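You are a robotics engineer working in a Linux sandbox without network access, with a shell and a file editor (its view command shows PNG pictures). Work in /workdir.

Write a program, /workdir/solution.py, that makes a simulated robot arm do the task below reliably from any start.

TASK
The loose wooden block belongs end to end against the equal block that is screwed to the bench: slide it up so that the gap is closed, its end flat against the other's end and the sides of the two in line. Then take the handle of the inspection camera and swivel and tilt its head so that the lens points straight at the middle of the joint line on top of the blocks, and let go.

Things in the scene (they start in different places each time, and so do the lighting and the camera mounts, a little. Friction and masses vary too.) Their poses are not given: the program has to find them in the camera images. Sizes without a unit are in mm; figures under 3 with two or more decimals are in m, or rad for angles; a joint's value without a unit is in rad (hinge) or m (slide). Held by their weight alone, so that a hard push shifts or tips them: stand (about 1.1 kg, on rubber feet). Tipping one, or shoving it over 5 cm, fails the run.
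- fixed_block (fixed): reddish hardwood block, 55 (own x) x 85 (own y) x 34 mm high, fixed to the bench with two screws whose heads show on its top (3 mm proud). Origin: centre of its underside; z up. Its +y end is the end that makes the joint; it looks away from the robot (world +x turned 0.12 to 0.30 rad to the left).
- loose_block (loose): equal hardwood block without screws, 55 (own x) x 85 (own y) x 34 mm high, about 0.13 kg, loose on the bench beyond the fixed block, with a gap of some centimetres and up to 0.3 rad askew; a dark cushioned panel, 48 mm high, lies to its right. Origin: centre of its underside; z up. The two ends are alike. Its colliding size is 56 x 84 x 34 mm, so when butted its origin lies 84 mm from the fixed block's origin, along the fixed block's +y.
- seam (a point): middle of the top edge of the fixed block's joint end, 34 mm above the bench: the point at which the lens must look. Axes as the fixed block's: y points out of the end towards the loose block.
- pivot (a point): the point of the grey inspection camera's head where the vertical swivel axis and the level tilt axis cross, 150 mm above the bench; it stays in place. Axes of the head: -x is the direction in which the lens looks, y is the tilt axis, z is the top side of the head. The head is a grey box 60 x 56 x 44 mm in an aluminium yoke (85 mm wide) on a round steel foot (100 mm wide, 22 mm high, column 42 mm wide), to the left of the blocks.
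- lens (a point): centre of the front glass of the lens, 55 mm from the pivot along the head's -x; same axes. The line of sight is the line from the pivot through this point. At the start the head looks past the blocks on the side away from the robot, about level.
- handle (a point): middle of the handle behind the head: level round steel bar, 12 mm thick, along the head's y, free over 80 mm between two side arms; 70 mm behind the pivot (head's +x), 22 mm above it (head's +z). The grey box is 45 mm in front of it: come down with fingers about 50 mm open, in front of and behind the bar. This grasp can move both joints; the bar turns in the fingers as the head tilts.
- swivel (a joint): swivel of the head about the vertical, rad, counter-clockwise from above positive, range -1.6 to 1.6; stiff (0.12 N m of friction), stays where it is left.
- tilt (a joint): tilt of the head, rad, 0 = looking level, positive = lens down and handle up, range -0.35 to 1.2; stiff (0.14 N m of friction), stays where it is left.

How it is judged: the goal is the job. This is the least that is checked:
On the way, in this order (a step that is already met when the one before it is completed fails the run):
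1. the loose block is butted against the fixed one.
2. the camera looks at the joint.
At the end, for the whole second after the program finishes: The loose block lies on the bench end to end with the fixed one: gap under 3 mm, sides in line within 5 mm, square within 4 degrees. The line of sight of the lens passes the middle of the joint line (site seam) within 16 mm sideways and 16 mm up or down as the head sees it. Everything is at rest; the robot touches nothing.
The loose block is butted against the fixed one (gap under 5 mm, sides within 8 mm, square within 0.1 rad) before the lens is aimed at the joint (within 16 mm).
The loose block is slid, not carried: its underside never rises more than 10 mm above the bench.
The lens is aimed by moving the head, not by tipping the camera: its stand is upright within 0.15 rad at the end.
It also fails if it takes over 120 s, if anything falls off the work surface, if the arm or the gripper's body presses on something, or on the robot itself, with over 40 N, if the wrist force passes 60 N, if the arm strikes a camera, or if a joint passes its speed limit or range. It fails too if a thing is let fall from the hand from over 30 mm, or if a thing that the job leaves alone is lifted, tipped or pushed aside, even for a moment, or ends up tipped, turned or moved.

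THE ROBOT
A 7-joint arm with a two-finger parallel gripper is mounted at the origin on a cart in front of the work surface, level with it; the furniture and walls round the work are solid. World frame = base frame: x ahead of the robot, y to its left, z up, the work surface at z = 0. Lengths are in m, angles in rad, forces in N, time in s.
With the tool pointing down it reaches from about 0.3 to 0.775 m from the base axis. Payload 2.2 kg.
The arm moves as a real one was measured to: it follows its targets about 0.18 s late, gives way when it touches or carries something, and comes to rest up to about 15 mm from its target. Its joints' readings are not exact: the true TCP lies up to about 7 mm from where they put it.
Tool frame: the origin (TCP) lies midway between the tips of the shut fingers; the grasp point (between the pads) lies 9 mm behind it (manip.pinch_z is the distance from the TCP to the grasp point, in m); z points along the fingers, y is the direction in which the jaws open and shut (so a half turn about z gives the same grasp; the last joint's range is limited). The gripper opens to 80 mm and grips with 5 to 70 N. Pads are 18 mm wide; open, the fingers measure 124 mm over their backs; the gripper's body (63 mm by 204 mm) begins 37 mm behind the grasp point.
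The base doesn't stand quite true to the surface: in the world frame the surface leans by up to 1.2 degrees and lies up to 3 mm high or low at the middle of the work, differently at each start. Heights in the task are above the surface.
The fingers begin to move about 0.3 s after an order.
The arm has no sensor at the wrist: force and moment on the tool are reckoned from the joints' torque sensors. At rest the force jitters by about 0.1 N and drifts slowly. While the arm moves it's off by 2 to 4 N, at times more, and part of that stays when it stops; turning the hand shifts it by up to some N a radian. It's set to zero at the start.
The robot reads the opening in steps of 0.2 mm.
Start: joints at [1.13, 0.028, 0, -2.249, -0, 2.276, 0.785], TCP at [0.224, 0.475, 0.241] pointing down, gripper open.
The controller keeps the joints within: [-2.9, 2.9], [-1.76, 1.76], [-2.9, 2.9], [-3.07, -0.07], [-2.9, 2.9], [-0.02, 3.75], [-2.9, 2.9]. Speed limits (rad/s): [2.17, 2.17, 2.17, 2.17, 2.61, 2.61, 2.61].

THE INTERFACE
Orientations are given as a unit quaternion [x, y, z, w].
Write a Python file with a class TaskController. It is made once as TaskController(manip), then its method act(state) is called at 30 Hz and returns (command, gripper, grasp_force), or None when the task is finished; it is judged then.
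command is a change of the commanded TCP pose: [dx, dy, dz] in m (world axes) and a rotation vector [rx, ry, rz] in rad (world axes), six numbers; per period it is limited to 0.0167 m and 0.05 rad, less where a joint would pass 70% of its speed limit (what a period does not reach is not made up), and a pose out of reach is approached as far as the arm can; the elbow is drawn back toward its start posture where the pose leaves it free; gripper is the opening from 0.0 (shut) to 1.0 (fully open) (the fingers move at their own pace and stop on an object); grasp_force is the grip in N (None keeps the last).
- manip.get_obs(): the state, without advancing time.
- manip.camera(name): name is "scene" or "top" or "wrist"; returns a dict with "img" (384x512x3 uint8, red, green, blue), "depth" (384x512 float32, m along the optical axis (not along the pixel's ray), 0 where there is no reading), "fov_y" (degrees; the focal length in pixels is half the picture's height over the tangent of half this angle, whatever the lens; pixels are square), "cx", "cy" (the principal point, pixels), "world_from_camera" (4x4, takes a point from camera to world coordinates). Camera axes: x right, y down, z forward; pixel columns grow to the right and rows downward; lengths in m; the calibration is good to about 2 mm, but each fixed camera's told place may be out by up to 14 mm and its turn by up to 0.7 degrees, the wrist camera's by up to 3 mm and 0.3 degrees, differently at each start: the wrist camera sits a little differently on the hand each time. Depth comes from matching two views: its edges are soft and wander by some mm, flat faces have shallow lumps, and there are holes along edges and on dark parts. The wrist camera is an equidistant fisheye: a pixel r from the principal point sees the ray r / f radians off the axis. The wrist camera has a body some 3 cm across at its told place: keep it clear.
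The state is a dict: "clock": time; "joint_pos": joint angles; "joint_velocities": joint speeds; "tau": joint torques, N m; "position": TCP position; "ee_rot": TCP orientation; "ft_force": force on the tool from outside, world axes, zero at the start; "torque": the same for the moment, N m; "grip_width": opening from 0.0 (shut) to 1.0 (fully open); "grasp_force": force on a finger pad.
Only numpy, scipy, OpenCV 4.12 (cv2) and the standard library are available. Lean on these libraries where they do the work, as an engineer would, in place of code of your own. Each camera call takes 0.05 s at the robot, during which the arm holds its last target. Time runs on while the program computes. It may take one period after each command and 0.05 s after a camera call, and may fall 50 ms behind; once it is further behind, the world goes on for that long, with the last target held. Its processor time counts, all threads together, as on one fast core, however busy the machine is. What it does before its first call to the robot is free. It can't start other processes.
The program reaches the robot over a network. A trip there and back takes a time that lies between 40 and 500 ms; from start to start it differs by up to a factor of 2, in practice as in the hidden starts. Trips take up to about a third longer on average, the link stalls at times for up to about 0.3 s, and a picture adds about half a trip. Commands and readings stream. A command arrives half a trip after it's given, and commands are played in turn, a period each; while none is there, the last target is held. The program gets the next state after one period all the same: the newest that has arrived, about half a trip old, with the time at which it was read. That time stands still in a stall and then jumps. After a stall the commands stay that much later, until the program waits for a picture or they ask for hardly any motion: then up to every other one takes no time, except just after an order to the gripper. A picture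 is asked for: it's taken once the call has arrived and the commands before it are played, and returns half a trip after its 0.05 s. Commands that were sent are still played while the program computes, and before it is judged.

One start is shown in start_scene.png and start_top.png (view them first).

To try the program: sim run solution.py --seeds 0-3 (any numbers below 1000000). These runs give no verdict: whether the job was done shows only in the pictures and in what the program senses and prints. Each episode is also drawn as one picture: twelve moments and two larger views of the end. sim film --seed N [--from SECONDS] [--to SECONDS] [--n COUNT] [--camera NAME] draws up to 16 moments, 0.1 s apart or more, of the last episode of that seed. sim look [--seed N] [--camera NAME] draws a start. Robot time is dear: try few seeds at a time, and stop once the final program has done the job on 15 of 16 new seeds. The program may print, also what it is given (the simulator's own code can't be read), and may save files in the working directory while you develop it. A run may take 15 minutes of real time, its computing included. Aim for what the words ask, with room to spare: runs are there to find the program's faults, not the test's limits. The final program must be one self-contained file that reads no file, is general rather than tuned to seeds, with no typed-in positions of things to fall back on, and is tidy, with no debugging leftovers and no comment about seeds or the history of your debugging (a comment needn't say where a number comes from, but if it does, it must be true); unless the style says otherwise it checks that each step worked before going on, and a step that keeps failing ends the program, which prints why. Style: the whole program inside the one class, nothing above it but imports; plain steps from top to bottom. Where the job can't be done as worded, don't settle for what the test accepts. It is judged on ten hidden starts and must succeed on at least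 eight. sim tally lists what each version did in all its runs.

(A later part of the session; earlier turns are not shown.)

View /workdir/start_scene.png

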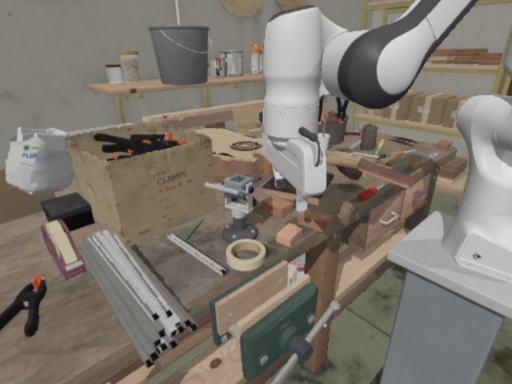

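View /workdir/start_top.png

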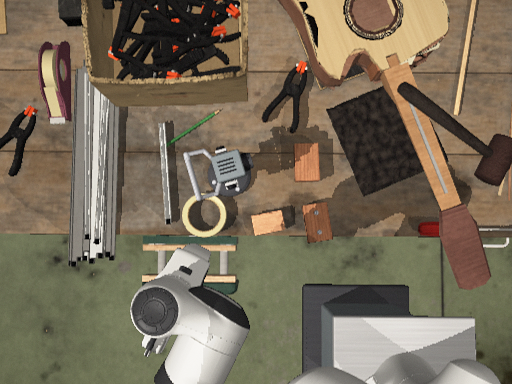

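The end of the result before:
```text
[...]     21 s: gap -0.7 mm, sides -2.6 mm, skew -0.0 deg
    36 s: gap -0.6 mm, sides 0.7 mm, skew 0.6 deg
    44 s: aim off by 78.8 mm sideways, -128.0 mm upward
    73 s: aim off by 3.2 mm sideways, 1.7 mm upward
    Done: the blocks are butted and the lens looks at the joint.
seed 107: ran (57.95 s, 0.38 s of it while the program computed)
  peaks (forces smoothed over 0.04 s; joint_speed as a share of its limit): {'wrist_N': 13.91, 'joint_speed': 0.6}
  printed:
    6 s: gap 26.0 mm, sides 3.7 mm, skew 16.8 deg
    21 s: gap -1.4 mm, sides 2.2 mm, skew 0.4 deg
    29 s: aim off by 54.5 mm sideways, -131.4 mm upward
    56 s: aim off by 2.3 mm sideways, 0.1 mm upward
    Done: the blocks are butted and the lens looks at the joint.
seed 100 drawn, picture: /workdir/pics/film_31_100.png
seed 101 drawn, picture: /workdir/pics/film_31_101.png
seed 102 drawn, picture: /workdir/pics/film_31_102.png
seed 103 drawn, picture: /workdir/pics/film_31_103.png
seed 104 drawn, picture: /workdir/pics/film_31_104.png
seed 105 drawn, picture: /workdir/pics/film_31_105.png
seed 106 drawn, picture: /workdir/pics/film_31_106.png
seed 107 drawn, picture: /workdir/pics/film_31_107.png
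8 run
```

```bash
cd /workdir; sim run solution.py --seeds 108-115 | grep -v drawn; python3 - <<'E'
import cv2,glob,numpy as np
fs=sorted(glob.glob('pics/film_*_1[01][0-9].png'),key=lambda f:f[-7:]);print(len(fs))
ims=[cv2.imread(f) for f in fs]
cv2.imwrite('a.png',np.vstack([np.hstack([i[700:1000,20:400] for i in ims[k:k+4]]) for k in range(0,16,4)]))
cv2.imwrite('a0.png',np.vstack([np.hstack([cv2.resize(i[770:990,860:1060],None,fx=1.8,fy=1.8,interpolation=cv2.INTER_CUBIC) for i in ims[k:k+4]]) for k in range(0,16,4)]))
E
sim tally | tail -8
```

View /workdir/a.png

View /workdir/a0.png

```text
seed 108: ran (92.71 s, 0.8 s of it while the program computed)
  peaks (forces smoothed over 0.04 s; joint_speed as a share of its limit): {'wrist_N': 12.63, 'joint_speed': 0.64}
  printed:
    6 s: gap 25.3 mm, sides 10.3 mm, skew 14.4 deg
    22 s: gap -1.3 mm, sides 3.6 mm, skew 0.3 deg
    37 s: gap -1.1 mm, sides 2.9 mm, skew 0.0 deg
    52 s: gap -1.2 mm, sides 3.4 mm, skew 0.6 deg
    60 s: aim off by 83.5 mm sideways, -127.9 mm upward
    90 s: aim off by -3.1 mm sideways, 2.0 mm upward
    Done: the blocks are butted and the lens looks at the joint.
seed 109: ran (61.95 s, 0.5 s of it while the program computed)
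  peaks (forces smoothed over 0.04 s; joint_speed as a share of its limit): {'wrist_N': 12.29, 'joint_speed': 0.65}
  printed:
    6 s: gap 30.0 mm, sides 1.9 mm, skew -0.0 deg
    22 s: gap -1.5 mm, sides -0.2 mm, skew -0.0 deg
    29 s: aim off by 117.5 mm sideways, -124.9 mm upward
    60 s: aim off by -0.1 mm sideways, 2.6 mm upward
    Done: the blocks are butted and the lens looks at the joint.
seed 110: ran (61.65 s, 0.6 s of it while the program computed)
  peaks (forces smoothed over 0.04 s; joint_speed as a share of its limit): {'wrist_N': 12.57, 'joint_speed': 0.67}
  printed:
    6 s: gap 37.0 mm, sides -2.6 mm, skew 2.3 deg
    21 s: gap -0.6 mm, sides -0.8 mm, skew -0.2 deg
    28 s: aim off by 111.2 mm sideways, -132.6 mm upward
    59 s: aim off by 2.0 mm sideways, 0.3 mm upward
    Done: the blocks are butted and the lens looks at the joint.
seed 111: ran (60.96 s, 0.69 s of it while the program computed)
  peaks (forces smoothed over 0.04 s; joint_speed as a share of its limit): {'wrist_N': 12.91, 'joint_speed': 0.65}
  printed:
    6 s: gap 26.4 mm, sides -1.3 mm, skew 16.0 deg
    21 s: gap -1.8 mm, sides -0.1 mm, skew -0.6 deg
    29 s: aim off by 104.7 mm sideways, -115.5 mm upward
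    59 s: aim off by 2.0 mm sideways, -0.3 mm upward
    Done: the blocks are butted and the lens looks at the joint.
seed 112: ran (63.08 s, 0.59 s of it while the program computed)
  peaks (forces smoothed over 0.04 s; joint_speed as a share of its limit): {'wrist_N': 13.29, 'joint_speed': 0.66}
  printed:
    6 s: gap 41.6 mm, sides 11.4 mm, skew -8.0 deg
    23 s: gap -1.2 mm, sides 0.3 mm, skew -0.7 deg
    30 s: aim off by 148.8 mm sideways, -101.9 mm upward
    61 s: aim off by 1.4 mm sideways, -3.7 mm upward
    Done: the blocks are butted and the lens looks at the joint.
seed 113: ran (64.42 s, 0.88 s of it while the program computed)
  peaks (forces smoothed over 0.04 s; joint_speed as a share of its limit): {'wrist_N': 13.82, 'joint_speed': 0.64}
  printed:
    6 s: gap 60.6 mm, sides 3.9 mm, skew -11.5 deg
    24 s: gap -1.0 mm, sides -1.0 mm, skew -0.4 deg
    31 s: aim off by 106.6 mm sideways, -130.0 mm upward
    62 s: aim off by 1.9 mm sideways, 1.2 mm upward
    Done: the blocks are butted and the lens looks at the joint.
seed 114: ran (61.42 s, 0.69 s of it while the program computed)
  peaks (forces smoothed over 0.04 s; joint_speed as a share of its limit): {'wrist_N': 13.35, 'joint_speed': 0.65}
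  printed:
    6 s: gap 46.7 mm, sides 2.1 mm, skew 0.6 deg
    22 s: gap -1.8 mm, sides -0.8 mm, skew 0.1 deg
    29 s: aim off by 102.2 mm sideways, -126.9 mm upward
    59 s: aim off by 0.8 mm sideways, 1.6 mm upward
    Done: the blocks are butted and the lens looks at the joint.
seed 115: ran (61.28 s, 0.49 s of it while the program computed)
  peaks (forces smoothed over 0.04 s; joint_speed as a share of its limit): {'wrist_N': 15.4, 'joint_speed': 0.64}
  printed:
    6 s: gap 27.7 mm, sides 14.4 mm, skew -2.7 deg
    22 s: gap -1.1 mm, sides 2.4 mm, skew 0.9 deg
    30 s: aim off by 70.4 mm sideways, -129.2 mm upward
    59 s: aim off by 1.1 mm sideways, 2.2 mm upward
    Done: the blocks are butted and the lens looks at the joint.
8 run
16
version 2, probe.py: 2 runs, on seeds 0,23; peak wrist force 1 N, highest fall 0 mm, largest shift of a thing to be left alone 0 mm
version 3, dev.py: 1 runs, on seeds 0; peak wrist force 14 N, highest fall 0 mm, largest shift of a thing to be left alone 0 mm
version 4, dev.py: 3 runs, on seeds 1-3; peak wrist force 16 N, highest fall 0 mm, largest shift of a thing to be left alone 0 mm
version 5, dev.py: 3 runs, on seeds 1-3; peak wrist force 13 N, highest fall 0 mm, largest shift of a thing to be left alone 0 mm
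version 6, dev.py: 4 runs, on seeds 5-8; peak wrist force 14 N, highest fall 0 mm, largest shift of a thing to be left alone 0 mm
version 7, dev.py: 5 runs, on seeds 5-7,18,21; peak wrist force 14 N, highest fall 0 mm, largest shift of a thing to be left alone 0 mm
version 8, dev.py: 1 runs, on seeds 21; peak wrist force 12 N, highest fall 0 mm, largest shift of a thing to be left alone 0 mm
version 9, solution.py as it stands: 16 runs, on seeds 100-115; peak wrist force 15 N, highest fall 0 mm, largest shift of a thing to be left alone 1 mm
```

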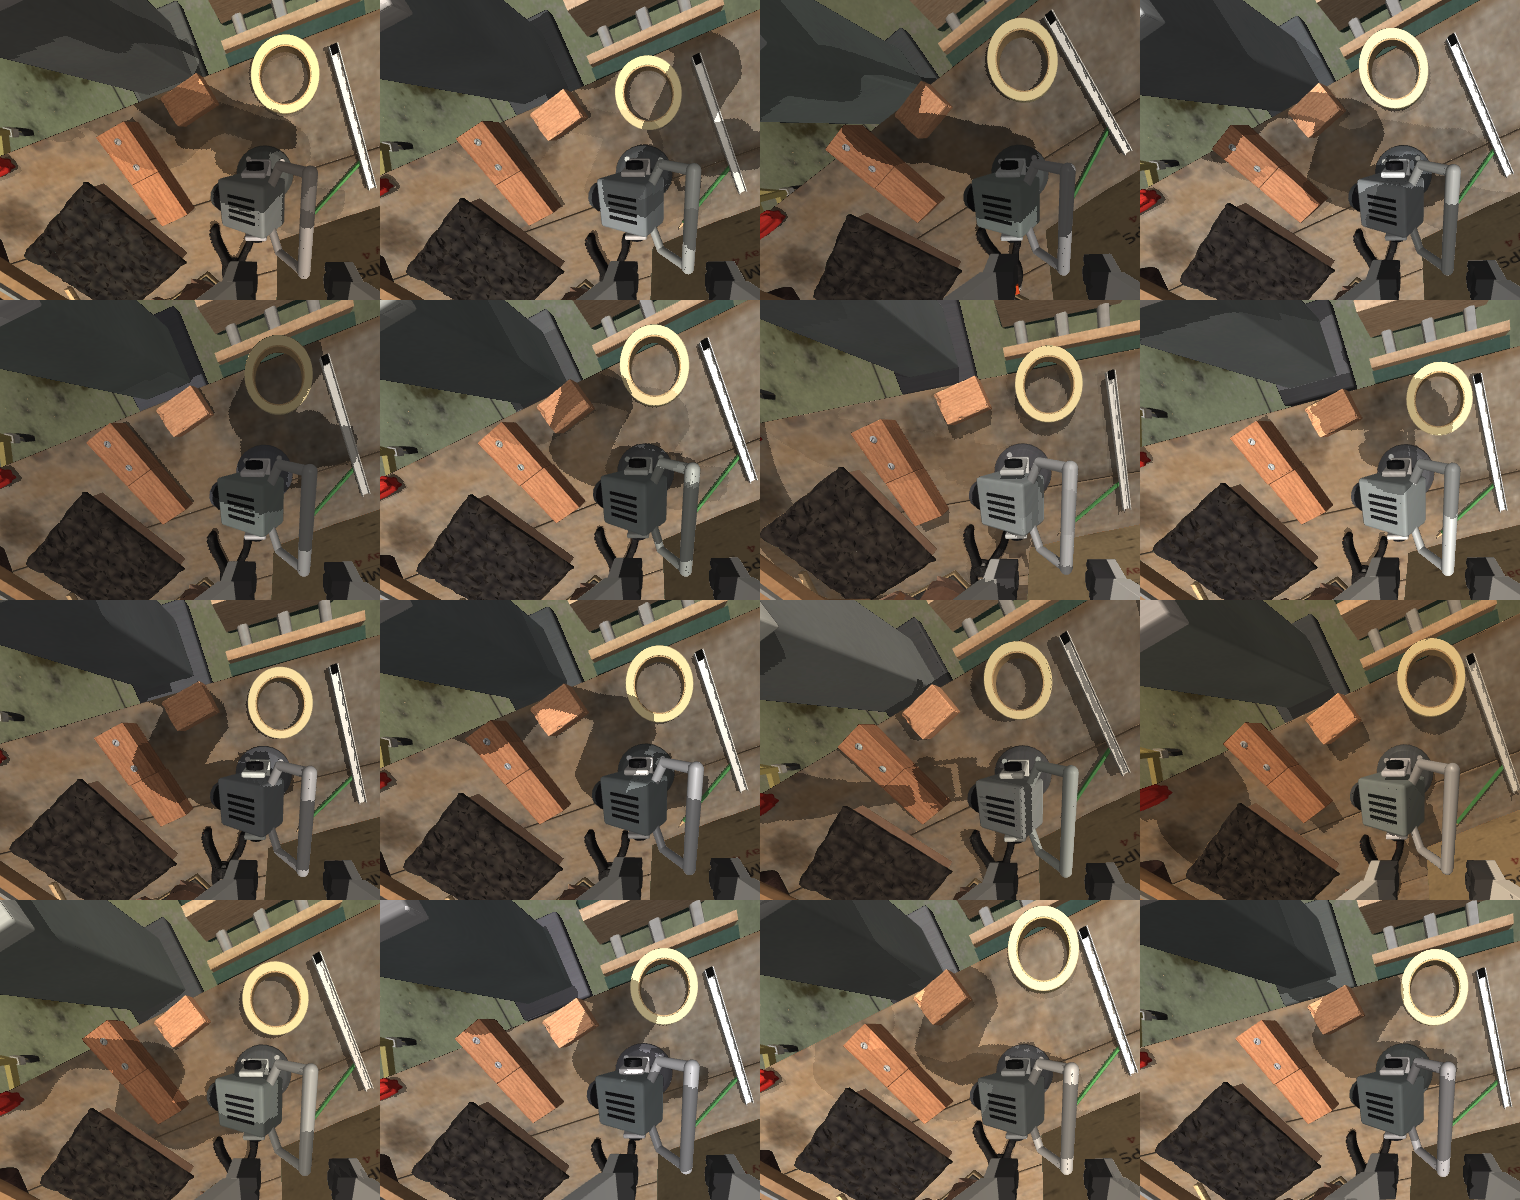

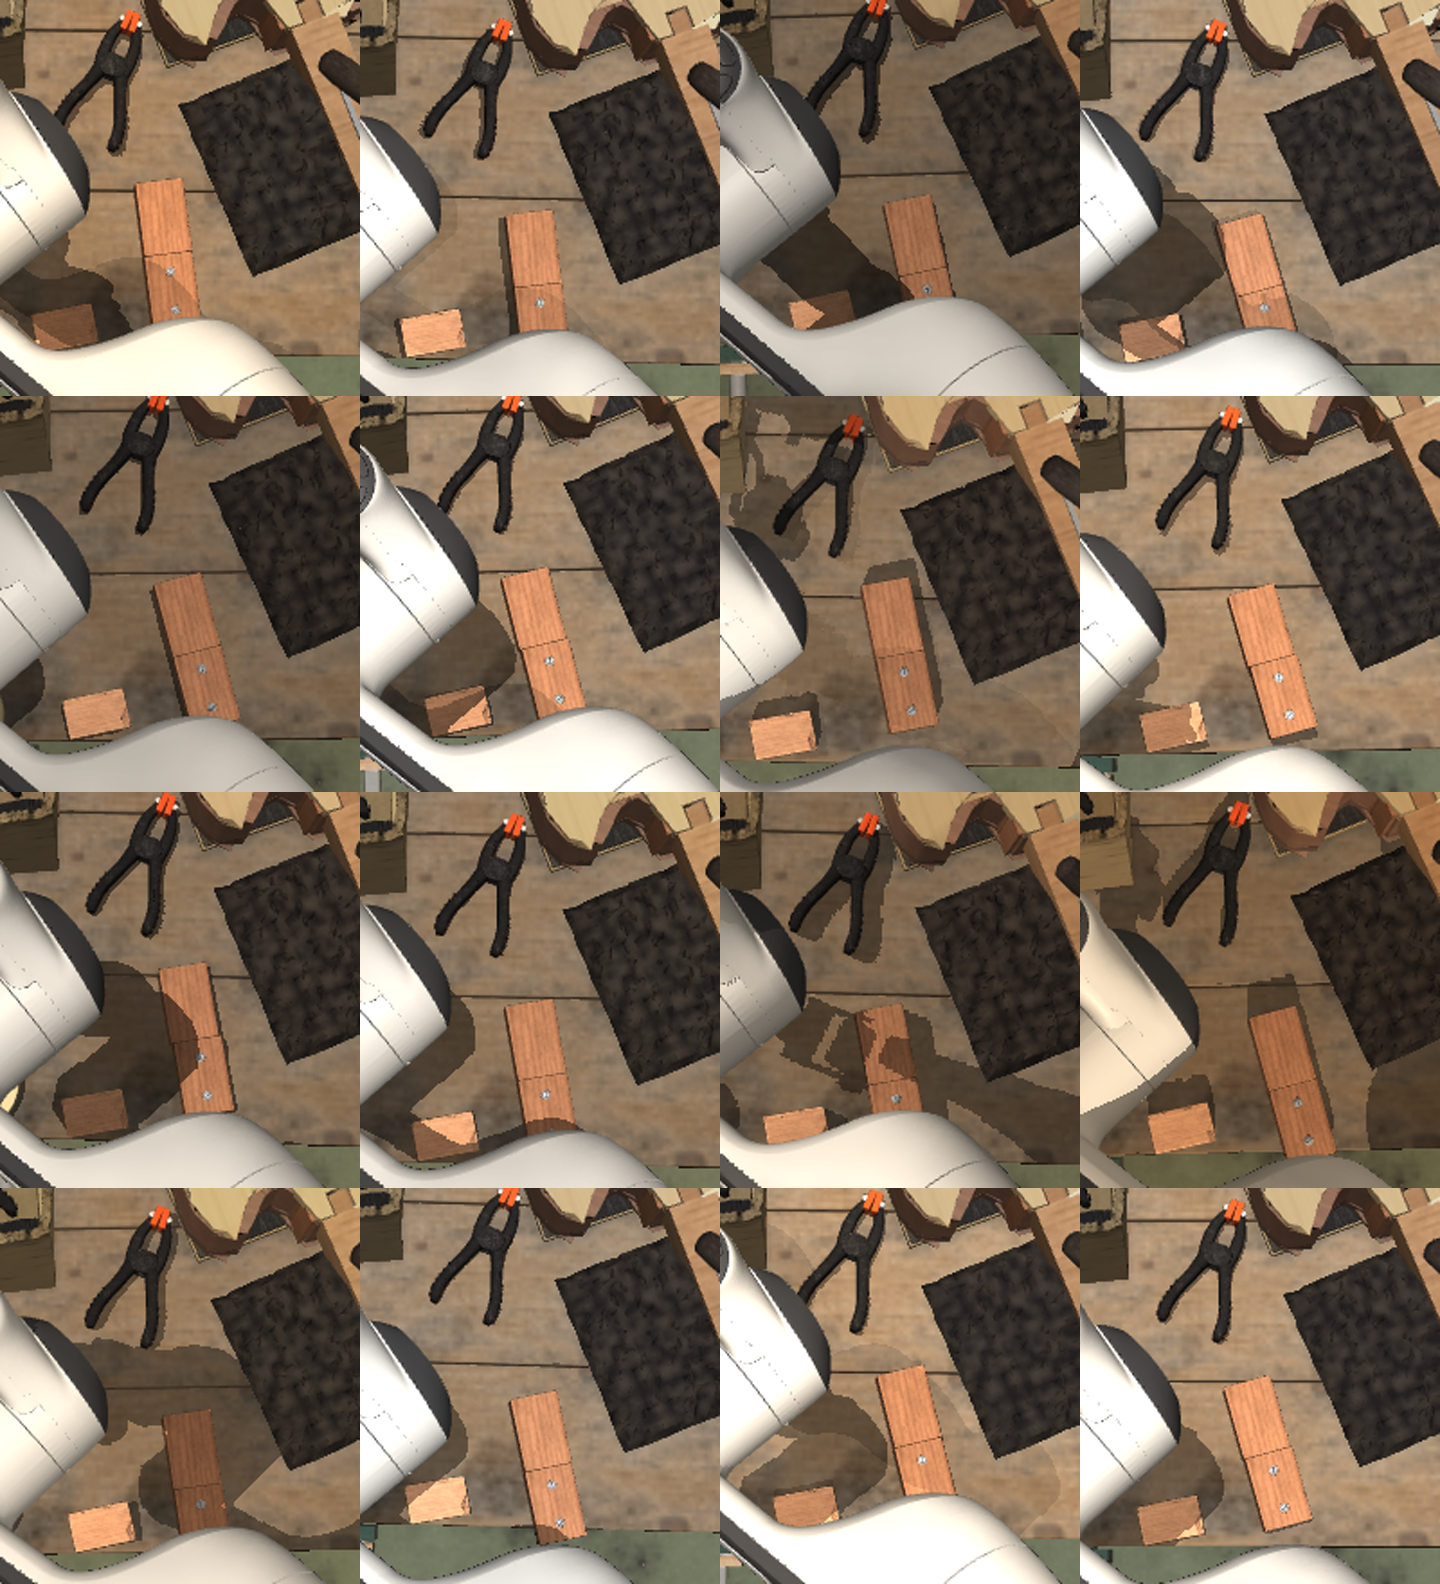

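```bash
cd /workdir; python3 - <<'E'
import subprocess,cv2,numpy as np
o=[]
for s in range(100,116):
    f=subprocess.run(f'sim look --seed {s} --camera top',shell=True,capture_output=True,text=True).stdout.split()[-1]
    i=cv2.resize(cv2.imread(f)[90:250,220:380],None,fx=2.3,fy=2.3,interpolation=cv2.INTER_CUBIC);cv2.putText(i,str(s),(5,20),0,.7,(0,255,255),2);o.append(i)
cv2.imwrite('a.png',np.vstack([np.hstack(o[k:k+4]) for k in range(0,16,4)]))
E
sim tally --help; sim tally | head -3
```

View /workdir/a.png

```text
usage: sim tally [-h] [program]

positional arguments:
  program

options:
  -h, --help  show this help message and exit
version 1, probe.py: 4 runs, on seeds 0-3; peak wrist force 0 N, highest fall 0 mm, largest shift of a thing to be left alone 0 mm
version 2, probe.py: 2 runs, on seeds 0,23; peak wrist force 1 N, highest fall 0 mm, largest shift of a thing to be left alone 0 mm
version 3, dev.py: 1 runs, on seeds 0; peak wrist force 14 N, highest fall 0 mm, largest shift of a thing to be left alone 0 mm
```

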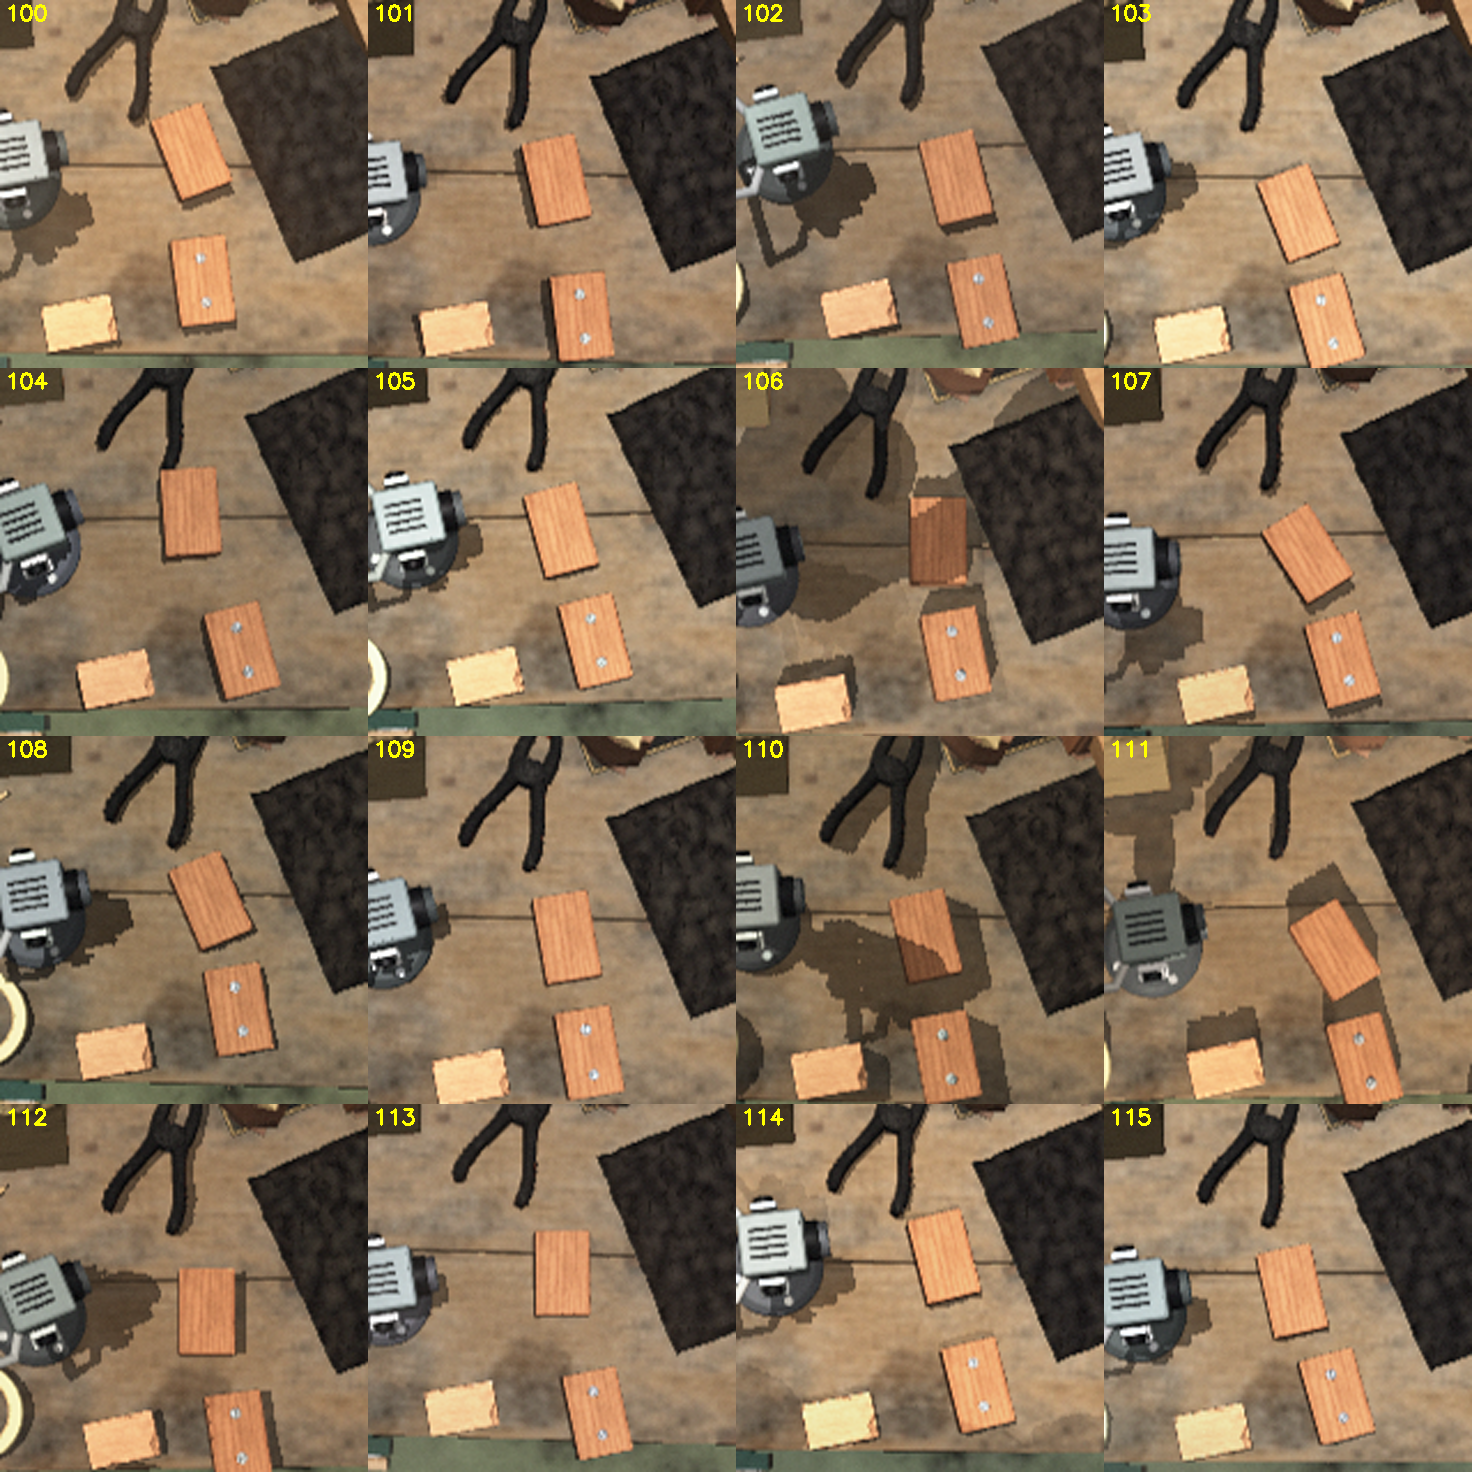

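```bash
cd /workdir; python3 - <<'E'
import subprocess,cv2,numpy as np
o=[]
for s in (104,106):
    f=subprocess.run(f'sim film --seed {s} --from 0 --to 57 --n 2 --camera top',shell=True,capture_output=True,text=True).stdout.split()[-1]
    i=cv2.imread(f);w=i.shape[1]//2;print(i.shape);a,b=i[:,:w],i[:,w:];k=w/512
    sl=np.s_[int(50*k):int(250*k),int(240*k):int(440*k)]
    o.append(cv2.resize(np.hstack([a[sl],b[sl],cv2.absdiff(a,b)[sl]*3]),(1500,500),interpolation=cv2.INTER_NEAREST))
cv2.imwrite('a.png',np.vstack(o))
E
mkdir -p devtools; mv *.py a*.png data devtools/; mv devtools/solution.py .; rm -rf __pycache__; ls; sim tally | tail -1
```

View /workdir/devtools/a.png

```text
(450, 1200, 3)
(450, 1200, 3)
devtools
pics
solution.py
start_scene.png
start_top.png
version 9, solution.py as it stands: 16 runs, on seeds 100-115; peak wrist force 15 N, highest fall 0 mm, largest shift of a thing to be left alone 1 mm
```

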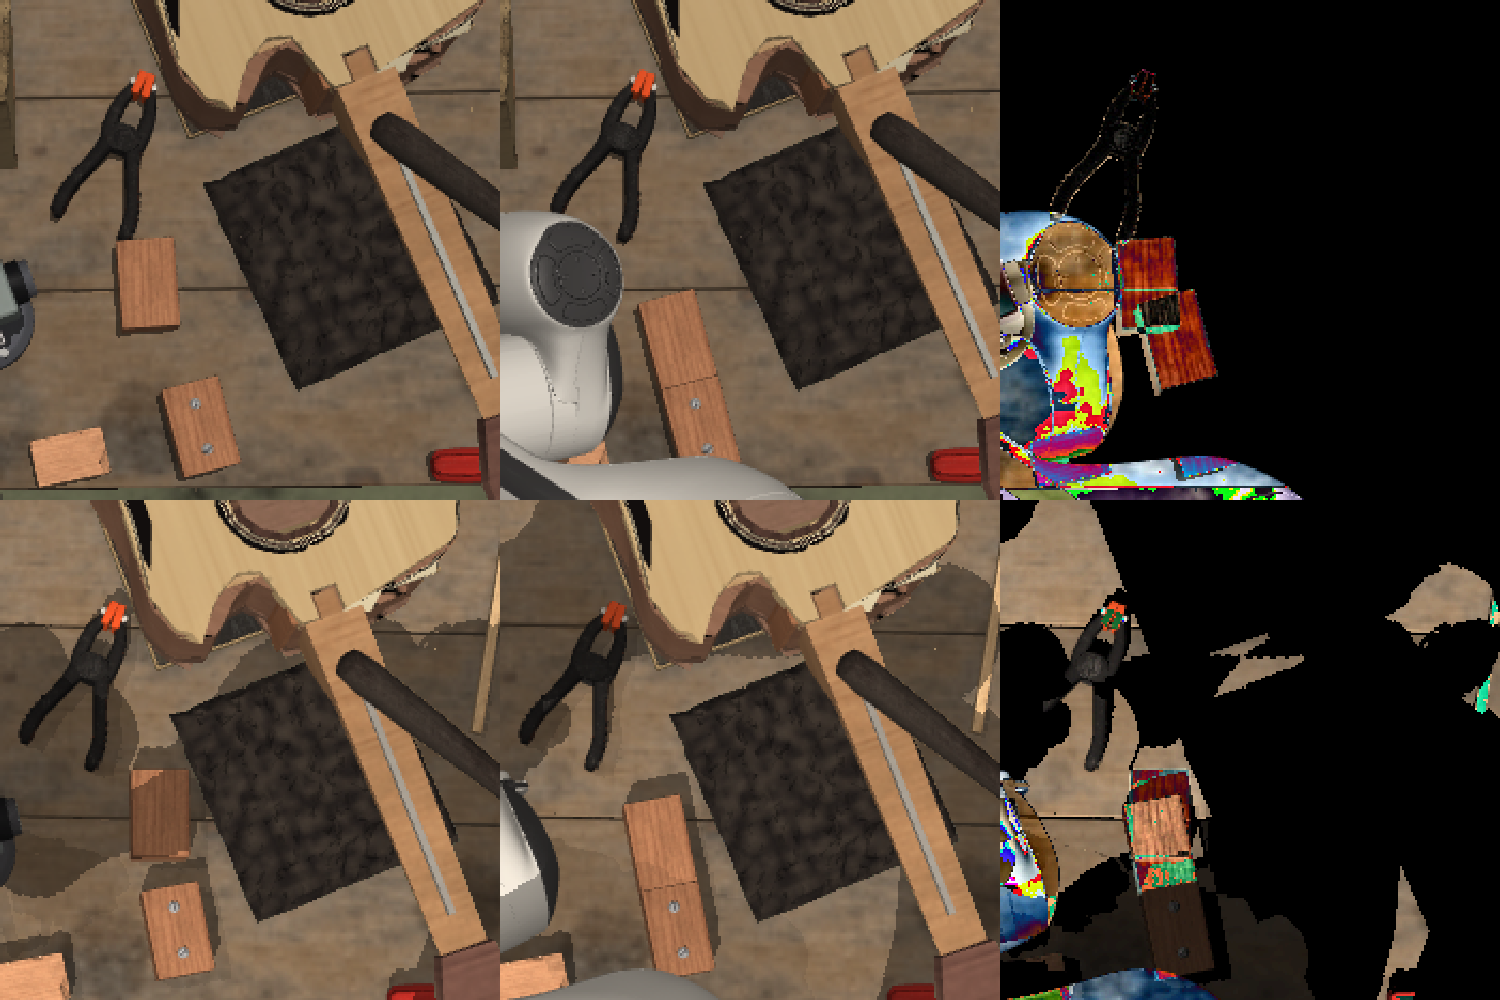

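```bash
cd /workdir; python3 - <<'E'
import subprocess,cv2,numpy as np
for t in (2,4,30):
    f=subprocess.run(f'sim film --seed 104 --from 0 --to {t} --n 2 --camera top',shell=True,capture_output=True,text=True).stdout.split()[-1]
    i=cv2.imread(f);a,b=i[:,:600],i[:,600:];sl=np.s_[88:135,325:358]
    print(t,(cv2.absdiff(a,b)[sl].max(2)>15).sum())
E
```

```text
2 0
4 0
30 105
```

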